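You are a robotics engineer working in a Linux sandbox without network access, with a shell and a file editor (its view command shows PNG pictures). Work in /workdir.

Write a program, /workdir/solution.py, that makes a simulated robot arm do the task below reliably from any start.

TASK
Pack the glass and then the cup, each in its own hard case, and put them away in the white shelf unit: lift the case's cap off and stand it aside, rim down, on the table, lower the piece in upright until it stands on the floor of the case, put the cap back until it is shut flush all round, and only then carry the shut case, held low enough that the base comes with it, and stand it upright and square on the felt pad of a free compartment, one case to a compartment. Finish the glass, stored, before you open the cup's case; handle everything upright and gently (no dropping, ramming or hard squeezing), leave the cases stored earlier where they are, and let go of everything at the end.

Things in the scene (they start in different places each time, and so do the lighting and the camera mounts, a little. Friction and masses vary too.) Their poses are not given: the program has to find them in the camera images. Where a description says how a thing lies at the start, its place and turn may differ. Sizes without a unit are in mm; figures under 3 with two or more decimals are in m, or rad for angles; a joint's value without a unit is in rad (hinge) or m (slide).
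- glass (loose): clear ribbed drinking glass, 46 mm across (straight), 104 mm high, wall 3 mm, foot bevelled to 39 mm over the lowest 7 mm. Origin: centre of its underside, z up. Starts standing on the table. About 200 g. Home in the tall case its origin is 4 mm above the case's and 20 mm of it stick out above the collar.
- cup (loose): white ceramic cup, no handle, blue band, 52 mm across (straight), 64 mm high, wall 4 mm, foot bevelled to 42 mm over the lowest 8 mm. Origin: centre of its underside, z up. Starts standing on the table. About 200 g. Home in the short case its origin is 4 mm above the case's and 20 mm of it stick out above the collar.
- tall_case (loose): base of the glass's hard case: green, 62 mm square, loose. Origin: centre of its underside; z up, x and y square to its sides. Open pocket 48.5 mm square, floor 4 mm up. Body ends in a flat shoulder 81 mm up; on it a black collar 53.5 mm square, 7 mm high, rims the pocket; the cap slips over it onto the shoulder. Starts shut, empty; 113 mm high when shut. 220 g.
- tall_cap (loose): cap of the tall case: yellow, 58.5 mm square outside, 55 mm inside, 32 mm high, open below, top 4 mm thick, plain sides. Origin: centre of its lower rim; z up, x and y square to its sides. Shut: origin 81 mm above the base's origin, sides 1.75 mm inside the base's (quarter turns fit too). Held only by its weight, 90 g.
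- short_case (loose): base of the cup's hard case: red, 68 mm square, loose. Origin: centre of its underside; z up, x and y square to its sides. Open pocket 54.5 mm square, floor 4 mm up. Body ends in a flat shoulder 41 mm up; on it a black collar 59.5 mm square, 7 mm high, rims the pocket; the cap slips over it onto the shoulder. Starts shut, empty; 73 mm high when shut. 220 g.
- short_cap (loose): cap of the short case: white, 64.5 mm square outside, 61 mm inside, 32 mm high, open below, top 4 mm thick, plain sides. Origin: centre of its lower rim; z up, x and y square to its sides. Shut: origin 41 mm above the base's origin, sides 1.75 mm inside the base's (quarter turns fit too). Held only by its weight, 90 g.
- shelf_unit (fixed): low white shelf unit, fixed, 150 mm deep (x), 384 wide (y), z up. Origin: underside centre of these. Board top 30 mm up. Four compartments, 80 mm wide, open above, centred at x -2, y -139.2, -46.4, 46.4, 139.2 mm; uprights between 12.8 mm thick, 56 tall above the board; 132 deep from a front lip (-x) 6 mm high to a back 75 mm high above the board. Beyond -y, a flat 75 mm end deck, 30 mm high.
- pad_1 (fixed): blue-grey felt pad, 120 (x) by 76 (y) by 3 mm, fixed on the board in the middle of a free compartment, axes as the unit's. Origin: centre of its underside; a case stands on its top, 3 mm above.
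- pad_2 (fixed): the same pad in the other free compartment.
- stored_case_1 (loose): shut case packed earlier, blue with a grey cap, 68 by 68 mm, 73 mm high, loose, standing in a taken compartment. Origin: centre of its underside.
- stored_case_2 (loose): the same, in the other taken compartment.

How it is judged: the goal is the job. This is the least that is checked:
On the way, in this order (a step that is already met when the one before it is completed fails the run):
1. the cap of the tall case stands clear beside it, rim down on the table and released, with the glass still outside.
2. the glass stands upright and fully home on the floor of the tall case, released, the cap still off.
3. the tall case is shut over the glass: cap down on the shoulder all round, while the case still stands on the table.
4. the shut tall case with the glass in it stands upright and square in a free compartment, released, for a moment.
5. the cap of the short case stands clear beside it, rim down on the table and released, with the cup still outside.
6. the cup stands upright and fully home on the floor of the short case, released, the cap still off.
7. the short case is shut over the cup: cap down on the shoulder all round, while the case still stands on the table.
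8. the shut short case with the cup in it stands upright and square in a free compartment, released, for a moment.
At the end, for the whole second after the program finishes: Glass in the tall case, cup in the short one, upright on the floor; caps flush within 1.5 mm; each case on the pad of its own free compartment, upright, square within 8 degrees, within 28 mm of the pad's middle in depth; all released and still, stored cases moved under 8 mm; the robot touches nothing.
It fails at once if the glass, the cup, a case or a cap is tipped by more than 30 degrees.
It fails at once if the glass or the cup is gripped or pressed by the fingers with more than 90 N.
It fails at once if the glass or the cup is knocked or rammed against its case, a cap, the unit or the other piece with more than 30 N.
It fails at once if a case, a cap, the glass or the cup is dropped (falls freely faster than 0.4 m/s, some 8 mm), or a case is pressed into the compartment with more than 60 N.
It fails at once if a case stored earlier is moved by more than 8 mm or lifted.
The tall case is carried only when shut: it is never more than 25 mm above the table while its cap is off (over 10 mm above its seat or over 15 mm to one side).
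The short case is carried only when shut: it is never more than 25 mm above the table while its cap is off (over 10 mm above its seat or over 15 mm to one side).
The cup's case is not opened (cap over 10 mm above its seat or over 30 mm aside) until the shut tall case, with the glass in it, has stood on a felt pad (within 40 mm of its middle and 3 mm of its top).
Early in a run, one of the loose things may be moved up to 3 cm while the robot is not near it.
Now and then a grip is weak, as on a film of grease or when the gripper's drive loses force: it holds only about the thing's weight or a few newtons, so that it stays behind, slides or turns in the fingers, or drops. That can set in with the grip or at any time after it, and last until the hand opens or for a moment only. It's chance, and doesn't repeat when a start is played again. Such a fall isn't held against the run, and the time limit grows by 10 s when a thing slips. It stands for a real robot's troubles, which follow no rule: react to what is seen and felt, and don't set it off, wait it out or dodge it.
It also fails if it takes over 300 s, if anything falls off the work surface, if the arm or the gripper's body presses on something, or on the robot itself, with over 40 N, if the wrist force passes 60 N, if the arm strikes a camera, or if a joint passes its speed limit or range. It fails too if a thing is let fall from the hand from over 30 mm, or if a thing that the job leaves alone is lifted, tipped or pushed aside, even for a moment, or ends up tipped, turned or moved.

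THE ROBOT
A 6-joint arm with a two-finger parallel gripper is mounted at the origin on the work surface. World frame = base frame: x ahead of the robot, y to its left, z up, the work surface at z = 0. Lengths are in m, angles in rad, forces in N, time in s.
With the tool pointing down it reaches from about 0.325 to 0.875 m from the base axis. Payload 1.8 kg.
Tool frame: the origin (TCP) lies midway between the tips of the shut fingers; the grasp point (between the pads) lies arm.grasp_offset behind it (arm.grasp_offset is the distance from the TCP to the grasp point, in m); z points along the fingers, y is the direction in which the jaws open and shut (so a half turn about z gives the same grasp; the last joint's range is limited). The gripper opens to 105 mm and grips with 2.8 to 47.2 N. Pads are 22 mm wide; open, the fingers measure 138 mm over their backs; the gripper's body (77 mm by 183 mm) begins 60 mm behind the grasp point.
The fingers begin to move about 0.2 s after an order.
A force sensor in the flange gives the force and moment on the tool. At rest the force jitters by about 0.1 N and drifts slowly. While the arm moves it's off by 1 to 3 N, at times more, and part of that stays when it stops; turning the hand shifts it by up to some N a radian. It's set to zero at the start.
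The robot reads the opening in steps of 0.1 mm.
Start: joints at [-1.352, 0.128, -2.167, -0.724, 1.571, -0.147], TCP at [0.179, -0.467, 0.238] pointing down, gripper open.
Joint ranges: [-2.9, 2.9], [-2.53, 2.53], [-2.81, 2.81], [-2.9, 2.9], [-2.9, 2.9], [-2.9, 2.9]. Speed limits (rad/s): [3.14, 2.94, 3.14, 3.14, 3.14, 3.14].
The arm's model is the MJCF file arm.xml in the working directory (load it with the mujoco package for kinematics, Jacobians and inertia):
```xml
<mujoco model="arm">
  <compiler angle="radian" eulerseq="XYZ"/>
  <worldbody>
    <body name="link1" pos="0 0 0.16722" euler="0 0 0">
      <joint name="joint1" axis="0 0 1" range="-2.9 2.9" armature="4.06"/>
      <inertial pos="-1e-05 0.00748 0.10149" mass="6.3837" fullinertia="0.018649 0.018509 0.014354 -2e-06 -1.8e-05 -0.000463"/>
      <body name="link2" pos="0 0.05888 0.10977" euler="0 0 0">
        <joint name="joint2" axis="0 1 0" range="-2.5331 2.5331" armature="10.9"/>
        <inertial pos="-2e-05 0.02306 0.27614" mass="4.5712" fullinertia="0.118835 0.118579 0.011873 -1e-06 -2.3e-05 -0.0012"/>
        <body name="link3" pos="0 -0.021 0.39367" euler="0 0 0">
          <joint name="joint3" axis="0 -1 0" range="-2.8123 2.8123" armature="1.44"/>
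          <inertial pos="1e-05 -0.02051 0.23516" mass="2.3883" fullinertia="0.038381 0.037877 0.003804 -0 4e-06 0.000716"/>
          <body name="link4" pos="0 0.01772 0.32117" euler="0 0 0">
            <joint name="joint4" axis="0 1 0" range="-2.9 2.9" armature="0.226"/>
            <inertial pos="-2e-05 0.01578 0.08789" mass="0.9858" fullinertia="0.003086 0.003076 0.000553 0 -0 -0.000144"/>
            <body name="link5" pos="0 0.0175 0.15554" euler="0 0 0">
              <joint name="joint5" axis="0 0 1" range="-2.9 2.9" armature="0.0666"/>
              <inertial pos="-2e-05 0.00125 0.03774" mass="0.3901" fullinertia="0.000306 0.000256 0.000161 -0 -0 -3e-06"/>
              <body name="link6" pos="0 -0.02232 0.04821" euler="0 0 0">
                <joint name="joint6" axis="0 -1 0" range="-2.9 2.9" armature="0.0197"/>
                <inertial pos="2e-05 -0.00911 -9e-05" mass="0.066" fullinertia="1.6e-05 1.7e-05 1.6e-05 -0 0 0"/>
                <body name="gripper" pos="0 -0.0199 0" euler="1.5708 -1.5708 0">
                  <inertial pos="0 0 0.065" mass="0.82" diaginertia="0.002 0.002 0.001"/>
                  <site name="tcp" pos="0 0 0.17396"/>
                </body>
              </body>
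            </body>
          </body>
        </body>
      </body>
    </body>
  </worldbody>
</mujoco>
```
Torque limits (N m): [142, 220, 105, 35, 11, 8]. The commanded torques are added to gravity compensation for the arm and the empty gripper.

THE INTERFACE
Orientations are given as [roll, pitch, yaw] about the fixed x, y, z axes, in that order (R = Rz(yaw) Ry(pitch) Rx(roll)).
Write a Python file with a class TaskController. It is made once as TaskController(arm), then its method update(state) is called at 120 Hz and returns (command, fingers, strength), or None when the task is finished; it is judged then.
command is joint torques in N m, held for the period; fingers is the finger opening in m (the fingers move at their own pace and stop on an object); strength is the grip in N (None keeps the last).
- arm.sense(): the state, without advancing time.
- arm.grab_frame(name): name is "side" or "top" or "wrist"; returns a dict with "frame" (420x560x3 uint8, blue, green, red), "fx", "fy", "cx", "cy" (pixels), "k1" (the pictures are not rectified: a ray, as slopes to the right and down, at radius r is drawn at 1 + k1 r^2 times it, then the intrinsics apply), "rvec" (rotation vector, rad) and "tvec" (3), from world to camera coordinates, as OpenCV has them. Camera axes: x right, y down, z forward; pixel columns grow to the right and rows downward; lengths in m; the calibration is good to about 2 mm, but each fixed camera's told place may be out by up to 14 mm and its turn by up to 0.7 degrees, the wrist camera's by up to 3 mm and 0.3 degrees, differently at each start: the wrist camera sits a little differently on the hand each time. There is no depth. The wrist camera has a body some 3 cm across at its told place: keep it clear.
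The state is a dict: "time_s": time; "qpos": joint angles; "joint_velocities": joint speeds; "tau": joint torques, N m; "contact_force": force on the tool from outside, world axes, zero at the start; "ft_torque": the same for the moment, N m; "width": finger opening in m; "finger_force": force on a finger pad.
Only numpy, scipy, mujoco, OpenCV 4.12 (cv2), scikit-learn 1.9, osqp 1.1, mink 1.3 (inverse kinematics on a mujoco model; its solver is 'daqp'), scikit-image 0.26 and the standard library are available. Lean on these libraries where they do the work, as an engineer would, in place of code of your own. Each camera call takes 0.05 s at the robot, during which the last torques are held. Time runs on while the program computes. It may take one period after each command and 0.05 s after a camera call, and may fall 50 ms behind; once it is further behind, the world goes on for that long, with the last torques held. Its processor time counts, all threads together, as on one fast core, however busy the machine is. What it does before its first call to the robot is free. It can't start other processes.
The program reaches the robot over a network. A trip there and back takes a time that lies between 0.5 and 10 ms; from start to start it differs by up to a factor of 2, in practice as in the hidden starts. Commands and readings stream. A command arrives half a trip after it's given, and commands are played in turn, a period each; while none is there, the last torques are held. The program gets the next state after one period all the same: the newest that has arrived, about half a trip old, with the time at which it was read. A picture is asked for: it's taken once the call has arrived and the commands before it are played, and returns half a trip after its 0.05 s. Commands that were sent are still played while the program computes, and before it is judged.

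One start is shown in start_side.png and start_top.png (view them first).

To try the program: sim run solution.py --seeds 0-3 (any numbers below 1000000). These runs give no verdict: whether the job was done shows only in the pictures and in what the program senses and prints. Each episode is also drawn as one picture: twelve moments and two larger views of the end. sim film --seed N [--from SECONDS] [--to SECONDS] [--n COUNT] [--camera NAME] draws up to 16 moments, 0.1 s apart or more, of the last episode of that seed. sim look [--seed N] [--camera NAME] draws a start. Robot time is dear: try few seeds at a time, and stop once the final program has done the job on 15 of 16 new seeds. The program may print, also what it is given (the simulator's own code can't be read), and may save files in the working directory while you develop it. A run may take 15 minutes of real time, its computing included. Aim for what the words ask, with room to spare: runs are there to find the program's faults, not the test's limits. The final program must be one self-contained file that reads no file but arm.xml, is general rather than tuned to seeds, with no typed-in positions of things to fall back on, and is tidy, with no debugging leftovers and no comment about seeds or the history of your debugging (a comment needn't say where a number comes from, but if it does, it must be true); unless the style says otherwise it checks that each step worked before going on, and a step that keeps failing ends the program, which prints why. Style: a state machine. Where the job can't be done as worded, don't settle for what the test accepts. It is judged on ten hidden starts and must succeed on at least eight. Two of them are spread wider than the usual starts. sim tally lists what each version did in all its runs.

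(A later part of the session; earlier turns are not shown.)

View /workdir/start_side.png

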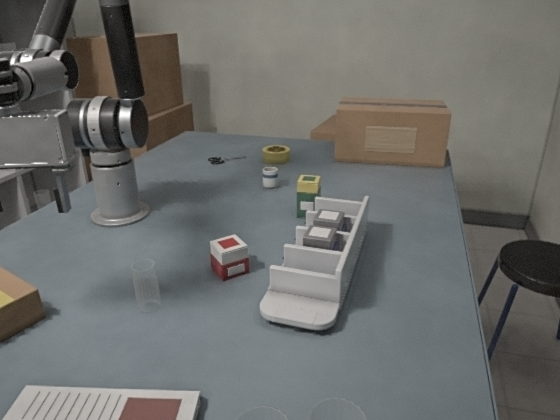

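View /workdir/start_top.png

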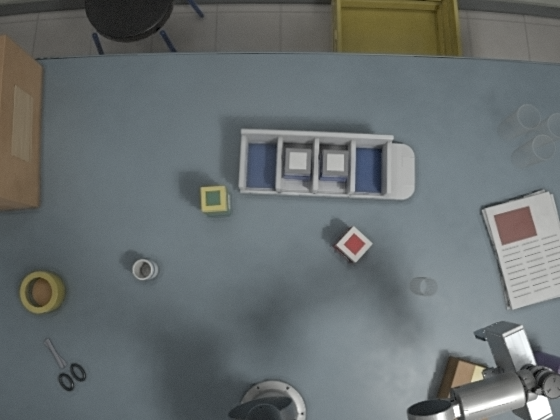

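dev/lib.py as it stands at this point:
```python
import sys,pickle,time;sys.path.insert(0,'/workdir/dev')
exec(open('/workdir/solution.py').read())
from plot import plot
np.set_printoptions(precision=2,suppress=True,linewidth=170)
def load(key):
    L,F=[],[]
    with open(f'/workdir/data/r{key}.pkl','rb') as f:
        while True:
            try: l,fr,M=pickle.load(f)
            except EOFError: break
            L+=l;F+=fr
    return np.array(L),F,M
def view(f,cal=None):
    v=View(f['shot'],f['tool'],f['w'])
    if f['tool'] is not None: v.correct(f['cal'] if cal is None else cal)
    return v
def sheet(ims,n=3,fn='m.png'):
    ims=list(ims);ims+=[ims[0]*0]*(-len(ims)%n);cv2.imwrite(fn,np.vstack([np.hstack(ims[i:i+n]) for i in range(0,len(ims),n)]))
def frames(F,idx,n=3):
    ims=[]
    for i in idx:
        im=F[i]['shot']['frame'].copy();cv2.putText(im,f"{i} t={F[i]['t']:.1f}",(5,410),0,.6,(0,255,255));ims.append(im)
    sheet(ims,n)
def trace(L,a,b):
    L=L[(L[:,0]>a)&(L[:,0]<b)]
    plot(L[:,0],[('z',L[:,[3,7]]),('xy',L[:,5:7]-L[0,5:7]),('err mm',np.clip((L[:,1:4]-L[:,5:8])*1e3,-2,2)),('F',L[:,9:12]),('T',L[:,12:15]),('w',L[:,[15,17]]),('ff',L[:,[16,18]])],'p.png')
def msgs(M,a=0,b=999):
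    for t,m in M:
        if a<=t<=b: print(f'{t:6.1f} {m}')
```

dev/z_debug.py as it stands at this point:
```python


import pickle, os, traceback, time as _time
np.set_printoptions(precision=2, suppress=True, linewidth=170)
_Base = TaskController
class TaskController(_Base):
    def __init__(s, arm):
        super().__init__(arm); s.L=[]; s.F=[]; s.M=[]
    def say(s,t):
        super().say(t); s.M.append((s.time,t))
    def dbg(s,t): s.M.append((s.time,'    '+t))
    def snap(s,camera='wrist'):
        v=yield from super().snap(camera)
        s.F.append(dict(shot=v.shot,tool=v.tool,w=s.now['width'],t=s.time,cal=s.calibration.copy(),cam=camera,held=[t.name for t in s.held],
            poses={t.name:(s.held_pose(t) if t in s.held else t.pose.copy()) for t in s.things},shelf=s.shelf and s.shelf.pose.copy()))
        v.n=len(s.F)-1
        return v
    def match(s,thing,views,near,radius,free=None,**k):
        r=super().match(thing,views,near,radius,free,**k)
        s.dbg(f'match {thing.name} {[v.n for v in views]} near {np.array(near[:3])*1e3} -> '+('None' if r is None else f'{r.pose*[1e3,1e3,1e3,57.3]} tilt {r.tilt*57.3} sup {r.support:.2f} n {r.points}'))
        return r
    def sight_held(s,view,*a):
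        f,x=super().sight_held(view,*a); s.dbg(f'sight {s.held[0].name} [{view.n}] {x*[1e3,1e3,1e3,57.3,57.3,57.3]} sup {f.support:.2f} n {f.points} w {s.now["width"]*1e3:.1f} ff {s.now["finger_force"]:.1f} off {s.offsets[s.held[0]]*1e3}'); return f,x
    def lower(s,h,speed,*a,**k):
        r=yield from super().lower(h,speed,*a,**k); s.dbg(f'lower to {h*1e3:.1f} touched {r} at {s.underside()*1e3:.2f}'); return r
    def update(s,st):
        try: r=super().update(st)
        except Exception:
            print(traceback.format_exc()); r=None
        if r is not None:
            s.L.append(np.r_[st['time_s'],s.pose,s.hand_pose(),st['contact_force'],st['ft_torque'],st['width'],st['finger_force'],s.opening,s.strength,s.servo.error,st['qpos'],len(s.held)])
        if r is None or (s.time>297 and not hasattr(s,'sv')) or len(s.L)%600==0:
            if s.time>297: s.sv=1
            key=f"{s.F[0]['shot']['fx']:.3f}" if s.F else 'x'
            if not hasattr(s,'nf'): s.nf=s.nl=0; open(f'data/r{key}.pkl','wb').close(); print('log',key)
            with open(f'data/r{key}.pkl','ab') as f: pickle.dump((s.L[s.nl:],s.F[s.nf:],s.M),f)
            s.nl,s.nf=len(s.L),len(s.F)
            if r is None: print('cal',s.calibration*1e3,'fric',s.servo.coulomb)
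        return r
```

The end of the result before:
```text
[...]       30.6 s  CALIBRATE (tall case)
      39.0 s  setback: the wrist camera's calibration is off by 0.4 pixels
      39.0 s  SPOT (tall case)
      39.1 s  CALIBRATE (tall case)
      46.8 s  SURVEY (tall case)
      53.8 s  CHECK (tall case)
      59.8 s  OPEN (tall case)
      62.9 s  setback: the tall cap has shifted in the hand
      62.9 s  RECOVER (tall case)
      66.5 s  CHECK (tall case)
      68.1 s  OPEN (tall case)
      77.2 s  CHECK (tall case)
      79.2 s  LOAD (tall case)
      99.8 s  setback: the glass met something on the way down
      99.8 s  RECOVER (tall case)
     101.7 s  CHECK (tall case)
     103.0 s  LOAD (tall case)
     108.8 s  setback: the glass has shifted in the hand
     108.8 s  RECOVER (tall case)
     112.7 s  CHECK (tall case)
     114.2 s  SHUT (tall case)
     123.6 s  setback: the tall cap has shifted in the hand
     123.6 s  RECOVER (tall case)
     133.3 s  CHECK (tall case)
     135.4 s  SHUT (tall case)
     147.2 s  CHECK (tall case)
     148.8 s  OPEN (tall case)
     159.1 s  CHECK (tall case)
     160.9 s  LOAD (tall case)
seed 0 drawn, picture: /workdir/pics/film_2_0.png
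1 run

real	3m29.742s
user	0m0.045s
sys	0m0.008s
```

```bash
cd /workdir; wc -l solution.py; ls -la data; python - <<'E'
s=open('dev/lib.py').read()
s=s.replace("""    with open(f'/workdir/data/r{key}.pkl','rb') as f:
        while True:
            try: l,fr,M=pickle.load(f)
            except EOFError: break
            L+=l;F+=fr
""","""    import glob
    for n in sorted(glob.glob(f'/workdir/data/r{key}*.pkl')):
      with open(n,'rb') as f:
        while True:
            try: l,fr,M=pickle.load(f)
            except Exception: break
            L+=l;F+=fr
""")
open('dev/lib.py','w').write(s)
s=open('dev/z_debug.py').read()
s=s.replace("open(f'data/r{key}.pkl','wb').close();","[os.remove('data/'+n) for n in os.listdir('data') if n.startswith('r'+key)];").replace("f'data/r{key}.pkl','ab'","f'data/r{key}_{len(s.L)//3600:02d}.pkl','ab'")
open('dev/z_debug.py','w').write(s)
exec(open('dev/lib.py').read())
L,F,M=load('460.883');msgs(M)
E
```

View /workdir/pics/film_2_0.png

```text
1260 solution.py
total 78788
drwxr-xr-x 2 agent agent     4096 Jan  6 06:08 .
drwxr-xr-x 5 agent agent     4096 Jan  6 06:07 ..
-rw-r--r-- 1 agent agent 13559983 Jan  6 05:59 p1.pkl
-rw-r--r-- 1 agent agent 67108864 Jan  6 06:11 r460.883.pkl
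   0.0 SPOT (tall case)
   0.4     match tall cap [0] near [ 366. -372.   81.] -> [ 362.91 -365.35   81.     24.28] tilt [0. 0.] sup 0.78 n 31
   0.4     match short cap [0] near [564. 308.  41.] -> [562.18 307.24  41.    85.17] tilt [0. 0.] sup 0.93 n 37
   0.4 CALIBRATE (tall case)
   2.4     match tall cap [1] near [ 362.91 -365.35   81.  ] -> [ 361.52 -372.97   81.     25.79] tilt [0. 0.] sup 0.65 n 26
   3.4     match tall cap [2] near [ 361.52 -372.97   81.  ] -> [ 361.57 -375.59   81.     26.08] tilt [0. 0.] sup 0.65 n 26
   4.9     match tall cap [3] near [ 361.57 -375.59   81.  ] -> [ 361.49 -372.34   81.     25.48] tilt [0. 0.] sup 0.55 n 22
   6.3     match tall cap [4] near [ 361.49 -372.34   81.  ] -> [ 361.98 -374.63   81.     25.82] tilt [0. 0.] sup 0.80 n 32
   7.5     match tall cap [5] near [ 361.98 -374.63   81.  ] -> [ 359.24 -375.37   81.     25.57] tilt [0. 0.] sup 0.95 n 38
   7.5 setback: the wrist camera's calibration is off by 0.3 pixels
   7.5 SPOT (tall case)
   7.7     match tall cap [6] near [ 366. -372.   81.] -> [ 362.91 -365.4    81.     24.62] tilt [0. 0.] sup 0.75 n 30
   7.7     match short cap [6] near [564. 308.  41.] -> [562.17 307.23  41.    85.12] tilt [0. 0.] sup 0.93 n 37
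   7.7 CALIBRATE (tall case)
  10.2     match tall cap [7] near [ 362.91 -365.4    81.  ] -> [ 361.54 -372.95   81.     25.68] tilt [0. 0.] sup 0.62 n 25
  11.2     match tall cap [8] near [ 361.54 -372.95   81.  ] -> [ 361.54 -375.57   81.     26.12] tilt [0. 0.] sup 0.65 n 26
  12.6     match tall cap [9] near [ 361.54 -375.57   81.  ] -> [ 358.53 -373.77   81.     25.32] tilt [0. 0.] sup 0.57 n 23
  14.1     match tall cap [10] near [ 358.53 -373.77   81.  ] -> [ 359.98 -375.43   81.     25.25] tilt [0. 0.] sup 0.80 n 32
  15.3     match tall cap [11] near [ 359.98 -375.43   81.  ] -> [ 359.15 -375.44   81.     25.81] tilt [0. 0.] sup 1.00 n 40
  15.3 setback: the wrist camera's calibration is off by 0.3 pixels
  15.3 SPOT (tall case)
  15.5     match tall cap [12] near [ 366. -372.   81.] -> [ 362.94 -365.39   81.     24.57] tilt [0. 0.] sup 0.75 n 30
  15.5     match short cap [12] near [564. 308.  41.] -> [562.09 307.23  41.    85.22] tilt [0. 0.] sup 0.93 n 37
  15.5 CALIBRATE (tall case)
  18.1     match tall cap [13] near [ 362.94 -365.39   81.  ] -> [ 361.53 -372.94   81.     25.66] tilt [0. 0.] sup 0.65 n 26
  19.2     match tall cap [14] near [ 361.53 -372.94   81.  ] -> [ 361.57 -375.59   81.     26.01] tilt [0. 0.] sup 0.62 n 25
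  20.6     match tall cap [15] near [ 361.57 -375.59   81.  ] -> [ 358.52 -373.78   81.     25.43] tilt [0. 0.] sup 0.57 n 23
  22.1     match tall cap [16] near [ 358.52 -373.78   81.  ] -> [ 359.91 -375.49   81.     25.09] tilt [0. 0.] sup 0.78 n 31
  23.3     match tall cap [17] near [ 359.91 -375.49   81.  ] -> [ 359.22 -375.42   81.     25.7 ] tilt [0. 0.] sup 1.00 n 40
  23.3 SURVEY (tall case)
  30.3 setback: the shelf unit is not where the overhead picture showed it
  30.3 SPOT (tall case)
  30.6     match tall cap [24] near [ 366. -372.   81.] -> [ 366.16 -372.72   81.     25.05] tilt [0. 0.] sup 0.93 n 37
  30.6     match short cap [24] near [564. 308.  41.] -> [562.1  307.24  41.    85.14] tilt [0. 0.] sup 0.93 n 37
  30.6 CALIBRATE (tall case)
  33.9     match tall cap [25] near [ 366.16 -372.72   81.  ] -> [ 356.21 -365.78   81.     26.47] tilt [0. 0.] sup 0.88 n 35
  34.9     match tall cap [26] near [ 356.21 -365.78   81.  ] -> [ 360.02 -374.04   81.     26.49] tilt [0. 0.] sup 0.75 n 30
  36.3     match tall cap [27] near [ 360.02 -374.04   81.  ] -> [ 360.43 -375.63   81.     26.13] tilt [0. 0.] sup 0.75 n 30
  37.7     match tall cap [28] near [ 360.43 -375.63   81.  ] -> [ 360.35 -375.39   81.     26.32] tilt [0. 0.] sup 0.82 n 33
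  39.0     match tall cap [29] near [ 360.35 -375.39   81.  ] -> [ 360.88 -375.4    81.     26.11] tilt [0. 0.] sup 0.97 n 39
  39.0 setback: the wrist camera's calibration is off by 0.4 pixels
  39.0 SPOT (tall case)
  39.1     match tall cap [30] near [ 366. -372.   81.] -> [ 362.97 -365.41   81.     24.4 ] tilt [0. 0.] sup 0.78 n 31
  39.1     match short cap [30] near [564. 308.  41.] -> [562.11 307.24  41.    85.18] tilt [0. 0.] sup 0.93 n 37
  39.1 CALIBRATE (tall case)
  41.6     match tall cap [31] near [ 362.97 -365.41   81.  ] -> [ 360.94 -375.21   81.     25.96] tilt [0. 0.] sup 0.90 n 36
  42.6     match tall cap [32] near [ 360.94 -375.21   81.  ] -> [ 360.1  -373.51   81.     26.08] tilt [0. 0.] sup 0.60 n 24
  44.1     match tall cap [33] near [ 360.1  -373.51   81.  ] -> [ 359.56 -373.84   81.     26.29] tilt [0. 0.] sup 0.72 n 29
  45.5     match tall cap [34] near [ 359.56 -373.84   81.  ] -> [ 360.38 -375.46   81.     26.29] tilt [0. 0.] sup 0.82 n 33
  46.8     match tall cap [35] near [ 360.38 -375.46   81.  ] -> [ 360.95 -375.39   81.     26.1 ] tilt [0. 0.] sup 1.00 n 40
  46.8 SURVEY (tall case)
  53.8     match short cap [36, 37, 38, 39, 40, 41] near [562.11 307.24  41.  ] -> [549.74 304.98  41.    85.81] tilt [0. 0.] sup 0.77 n 63
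  53.8     match tall cap [36, 37, 38, 39, 40, 41] near [ 360.36 -374.71   81.  ] -> [ 359.59 -374.79   81.     25.52] tilt [0. 0.] sup 0.73 n 43
  53.8     match cup [36, 37, 38, 39, 40, 41] near [432. -64.   0.] -> [431.27 -63.21   0.     0.  ] tilt [0. 0.] sup 0.89 n 255
  53.8     match cup [36, 37, 38, 39, 40, 41] near [ 480. -114.    0.] -> None
  53.8     match cup [36, 37, 38, 39, 40, 41] near [388. 208.   0.] -> None
  53.8     match cup [36, 37, 38, 39, 40, 41] near [554. 230.   0.] -> None
  53.8     match cup [36, 37, 38, 39, 40, 41] near [494.  24.   0.] -> None
  53.8     match cup [36, 37, 38, 39, 40, 41] near [ 432. -110.    0.] -> None
  53.8     match glass [36, 37, 38, 39, 40, 41] near [392. 230.   0.] -> [392.46 229.33   0.     0.  ] tilt [0. 0.] sup 0.75 n 102
  53.8     match glass [36, 37, 38, 39, 40, 41] near [ 478. -120.    0.] -> None
  53.8     match glass [36, 37, 38, 39, 40, 41] near [ 452. -174.    0.] -> None
  53.8     match glass [36, 37, 38, 39, 40, 41] near [ 414. -324.    0.] -> None
  53.8     match glass [36, 37, 38, 39, 40, 41] near [480. -46.   0.] -> None
  53.8     match glass [36, 37, 38, 39, 40, 41] near [570. 190.   0.] -> None
  53.8 CHECK (tall case)
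  59.8     match tall cap [42, 43] near [ 359.59 -374.79   81.  ] -> [ 361.11 -375.58   82.52   25.85] tilt [-1.84 -0.36] sup 0.86 n 69
  59.8     match tall cap [42, 43] near [ 359.59 -374.79   88.  ] -> [ 361.15 -375.61   82.54   25.84] tilt [-1.9  -0.43] sup 0.86 n 69
  59.8     match tall cap [42, 43] near [ 359.59 -374.79   97.  ] -> [ 361.03 -377.53   81.19   26.07] tilt [-5.19 -0.34] sup 0.79 n 63
  59.8     match tall cap [42, 43] near [ 359.59 -374.79  108.  ] -> None
  59.8 OPEN (tall case)
  62.4     sight tall cap [44] [-2.8   0.44 -9.81 -0.6   0.39  2.17] sup 1.00 n 14 w 58.5 ff 1.9 off [-1.23  0.   -9.96  0.  ]
  62.9     sight tall cap [45] [-1.14 -0.71 -9.41 -0.74 -0.03  0.04] sup 0.19 n 3 w 58.5 ff 1.9 off [-1.23  0.   -9.96  0.  ]
  62.9 setback: the tall cap has shifted in the hand
  62.9 RECOVER (tall case)
  65.4     lower to -3.0 touched True at 70.01
  66.5 CHECK (tall case)
  68.1     match tall cap [46, 47] near [ 359.59 -374.79   81.  ] -> [ 362.75 -374.74   82.65   26.03] tilt [ 0.03 -3.53] sup 0.93 n 74
  68.1     match tall cap [46, 47] near [ 359.59 -374.79   88.  ] -> [ 362.7  -374.73   82.6    26.05] tilt [ 0.03 -3.44] sup 0.93 n 74
  68.1     match tall cap [46, 47] near [ 359.59 -374.79   97.  ] -> None
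  68.1     match tall cap [46, 47] near [ 359.59 -374.79  108.  ] -> None
  68.1 OPEN (tall case)
  70.6     sight tall cap [48] [-2.88  0.92 -9.7  -1.    1.39  2.5 ] sup 1.00 n 13 w 58.4 ff 12.0 off [-1.17  0.   -9.96  0.  ]
  71.1     sight tall cap [49] [-2.62  1.06 -9.23 -0.88  1.39  2.43] sup 1.00 n 13 w 58.4 ff 12.0 off [-1.17  0.   -9.96  0.  ]
  74.0     lower to 4.0 touched True at 6.55
  77.2     match tall cap [50, 51] near [ 315.58 -200.64    0.  ] -> [ 316.16 -200.94    0.     57.56] tilt [0. 0.] sup 0.96 n 77
  77.2 CHECK (tall case)
  79.2     match tall cap [52, 53] near [ 359.59 -374.79   81.  ] -> None
  79.2     match tall cap [52, 53] near [ 359.59 -374.79   88.  ] -> None
  79.2     match tall cap [52, 53] near [ 359.59 -374.79   97.  ] -> None
  79.2     match tall cap [52, 53] near [ 359.59 -374.79  108.  ] -> None
  79.2     match tall case [52, 53] near [ 359.59 -374.79    0.  ] -> [ 362.48 -373.54    0.     26.4 ] tilt [0. 0.] sup 0.61 n 146
  79.2     match glass [52, 53] near [ 362.48 -373.54    4.  ] -> None
  79.2 LOAD (tall case)
  82.8     match glass [54, 55] near [392.46 229.33   0.  ] -> [392.88 230.65   0.     0.  ] tilt [0. 0.] sup 0.63 n 121
  85.2     sight glass [56] [  0.65   0.65 -84.84   0.     0.     0.  ] sup 0.78 n 56 w 45.8 ff 14.0 off [ -0.73   0.   -87.97   0.  ]
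  86.0     sight glass [57] [  0.68   0.67 -84.91   0.     0.     0.  ] sup 0.82 n 59 w 45.8 ff 14.0 off [ -0.73   0.   -87.97   0.  ]
  97.1     sight glass [58] [  0.6    0.65 -84.59   0.     0.     0.  ] sup 0.70 n 50 w 45.8 ff 14.0 off [ -0.73   0.   -87.97   0.  ]
  97.1     match tall case [58] near [ 362.48 -373.54    0.  ] -> [ 363.27 -375.27    0.     26.5 ] tilt [0. 0.] sup 0.67 n 80
  99.6     lower to 78.0 touched True at 80.66
  99.8     lower to 8.0 touched True at 80.57
  99.8 setback: the glass met something on the way down
  99.8 RECOVER (tall case)
 100.8     lower to -3.0 touched True at 80.26
 101.7 CHECK (tall case)
 103.0     match tall cap [59, 60] near [ 363.27 -375.27   81.  ] -> None
 103.0     match tall cap [59, 60] near [ 363.27 -375.27   88.  ] -> None
 103.0     match tall cap [59, 60] near [ 363.27 -375.27   97.  ] -> None
 103.0     match tall cap [59, 60] near [ 363.27 -375.27  108.  ] -> None
 103.0     match tall case [59, 60] near [ 363.27 -375.27    0.  ] -> [ 364.67 -378.44    0.     26.69] tilt [0. 0.] sup 0.62 n 148
 103.0     match glass [59, 60] near [ 364.67 -378.44    4.  ] -> None
 103.0 LOAD (tall case)
 105.2     match cup [61, 62] near [431.27 -63.21   0.  ] -> [431.42 -62.04   0.     0.  ] tilt [0. 0.] sup 0.88 n 105
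 105.2     match glass [61, 62] near [ 363.7  -375.89    0.  ] -> [ 364.38 -380.07    0.      0.  ] tilt [0. 0.] sup 0.51 n 97
 108.1     sight glass [63] [ -0.22   0.72 -88.     0.     0.     0.  ] sup 0.42 n 30 w 44.7 ff 14.0 off [ -0.29   0.   -87.99   0.  ]
 108.8     sight glass [64] [ -0.83   2.12 -91.01   0.     0.     0.  ] sup 0.38 n 26 w 44.7 ff 14.0 off [ -0.29   0.   -87.99   0.  ]
 108.8 setback: the glass has shifted in the hand
 108.8 RECOVER (tall case)
 111.7     lower to -3.0 touched True at -0.01
 112.7 CHECK (tall case)
 114.2     match tall cap [65, 66] near [ 364.67 -378.44   81.  ] -> None
 114.2     match tall cap [65, 66] near [ 364.67 -378.44   88.  ] -> None
 114.2     match tall cap [65, 66] near [ 364.67 -378.44   97.  ] -> None
 114.2     match tall cap [65, 66] near [ 364.67 -378.44  108.  ] -> None
 114.2     match tall case [65, 66] near [ 364.67 -378.44    0.  ] -> [ 356.25 -371.06    0.     27.18] tilt [0. 0.] sup 0.61 n 147
 114.2     match glass [65, 66] near [ 356.25 -371.06    4.  ] -> [ 357.74 -371.82    6.5     0.  ] tilt [0. 0.] sup 0.91 n 174
 114.2 SHUT (tall case)
 116.9     match tall cap [67, 68] near [ 316.16 -200.94    0.  ] -> [ 316.69 -200.44    0.     57.72] tilt [0. 0.] sup 0.84 n 67
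 119.4     sight tall cap [69] [ 0.72  1.61 -6.16 -0.65  1.81  1.35] sup 1.00 n 14 w 58.4 ff 14.0 off [ 0.49  0.   -9.99  0.  ]
 120.2     sight tall cap [70] [ 0.48  1.66 -6.3  -0.67  1.95  1.67] sup 1.00 n 14 w 58.4 ff 14.0 off [ 0.49  0.   -9.99  0.  ]
 123.6     sight tall cap [71] [ 2.53  5.3  -1.77 -0.03  8.18 -0.61] sup 0.62 n 8 w 58.4 ff 14.0 off [ 0.49  0.   -9.99  0.  ]
 123.6 setback: the tall cap has shifted in the hand
 123.6 RECOVER (tall case)
 132.3     lower to -3.0 touched True at -0.04
 133.3 CHECK (tall case)
 135.4     match tall cap [72, 73] near [ 356.25 -371.06   81.  ] -> None
 135.4     match tall cap [72, 73] near [ 356.25 -371.06   88.  ] -> None
 135.4     match tall cap [72, 73] near [ 356.25 -371.06   97.  ] -> None
 135.4     match tall cap [72, 73] near [ 356.25 -371.06  108.  ] -> None
 135.4     match tall case [72, 73] near [ 356.25 -371.06    0.  ] -> [ 356.94 -372.72    0.     27.31] tilt [0. 0.] sup 0.62 n 149
 135.4     match glass [72, 73] near [ 356.94 -372.72    4.  ] -> [ 357.69 -372.03    6.35    0.  ] tilt [0. 0.] sup 0.90 n 173
 135.4 SHUT (tall case)
 137.5     match tall cap [74, 75] near [ 317.47 -295.47    0.  ] -> [ 317.25 -294.73    0.     27.15] tilt [0. 0.] sup 0.78 n 62
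 140.0     sight tall cap [76] [-1.64  1.16 -6.47 -1.    0.8   2.01] sup 1.00 n 13 w 58.4 ff 14.0 off [ -0.66   0.   -10.     0.  ]
 140.8     sight tall cap [77] [-2.07  1.48 -7.09 -1.13  1.91  2.13] sup 1.00 n 13 w 58.4 ff 14.0 off [ -0.66   0.   -10.     0.  ]
 142.2     sight tall cap [78] [-1.49  1.07 -6.69 -0.92  0.33  1.67] sup 1.00 n 13 w 58.4 ff 14.0 off [ -0.66   0.   -10.     0.  ]
 142.2     match tall case [78] near [ 356.94 -372.72    0.  ] -> [ 357.33 -372.88    0.     27.41] tilt [0. 0.] sup 0.69 n 83
 144.7     lower to 91.0 touched False at 90.94
 146.2     lower to 79.0 touched True at 80.99
 147.2 CHECK (tall case)
 148.8     match tall cap [79, 80] near [ 357.33 -372.88   81.  ] -> [ 359.28 -373.1    82.45   27.4 ] tilt [-0.05 -3.2 ] sup 0.88 n 70
 148.8     match tall cap [79, 80] near [ 357.33 -372.88   88.  ] -> [ 357.56 -371.18   81.93   27.19] tilt [4.49 0.55] sup 0.89 n 71
 148.8     match tall cap [79, 80] near [ 357.33 -372.88   97.  ] -> [ 358.76 -376.06   86.59   27.22] tilt [-4.17 -2.09] sup 0.62 n 50
 148.8     match tall cap [79, 80] near [ 357.33 -372.88  108.  ] -> None
 148.8 OPEN (tall case)
 151.4     sight tall cap [81] [ 0.17  1.38 -7.83 -1.13  1.56  2.3 ] sup 1.00 n 14 w 58.4 ff 12.0 off [ 1.2   0.   -9.91  0.  ]
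 152.2     sight tall cap [82] [ 0.4   1.27 -7.63 -1.01  0.97  2.07] sup 1.00 n 14 w 58.4 ff 12.0 off [ 1.2   0.   -9.91  0.  ]
 155.2     lower to 4.0 touched False at 3.92
 155.9     lower to -3.0 touched True at 0.88
```

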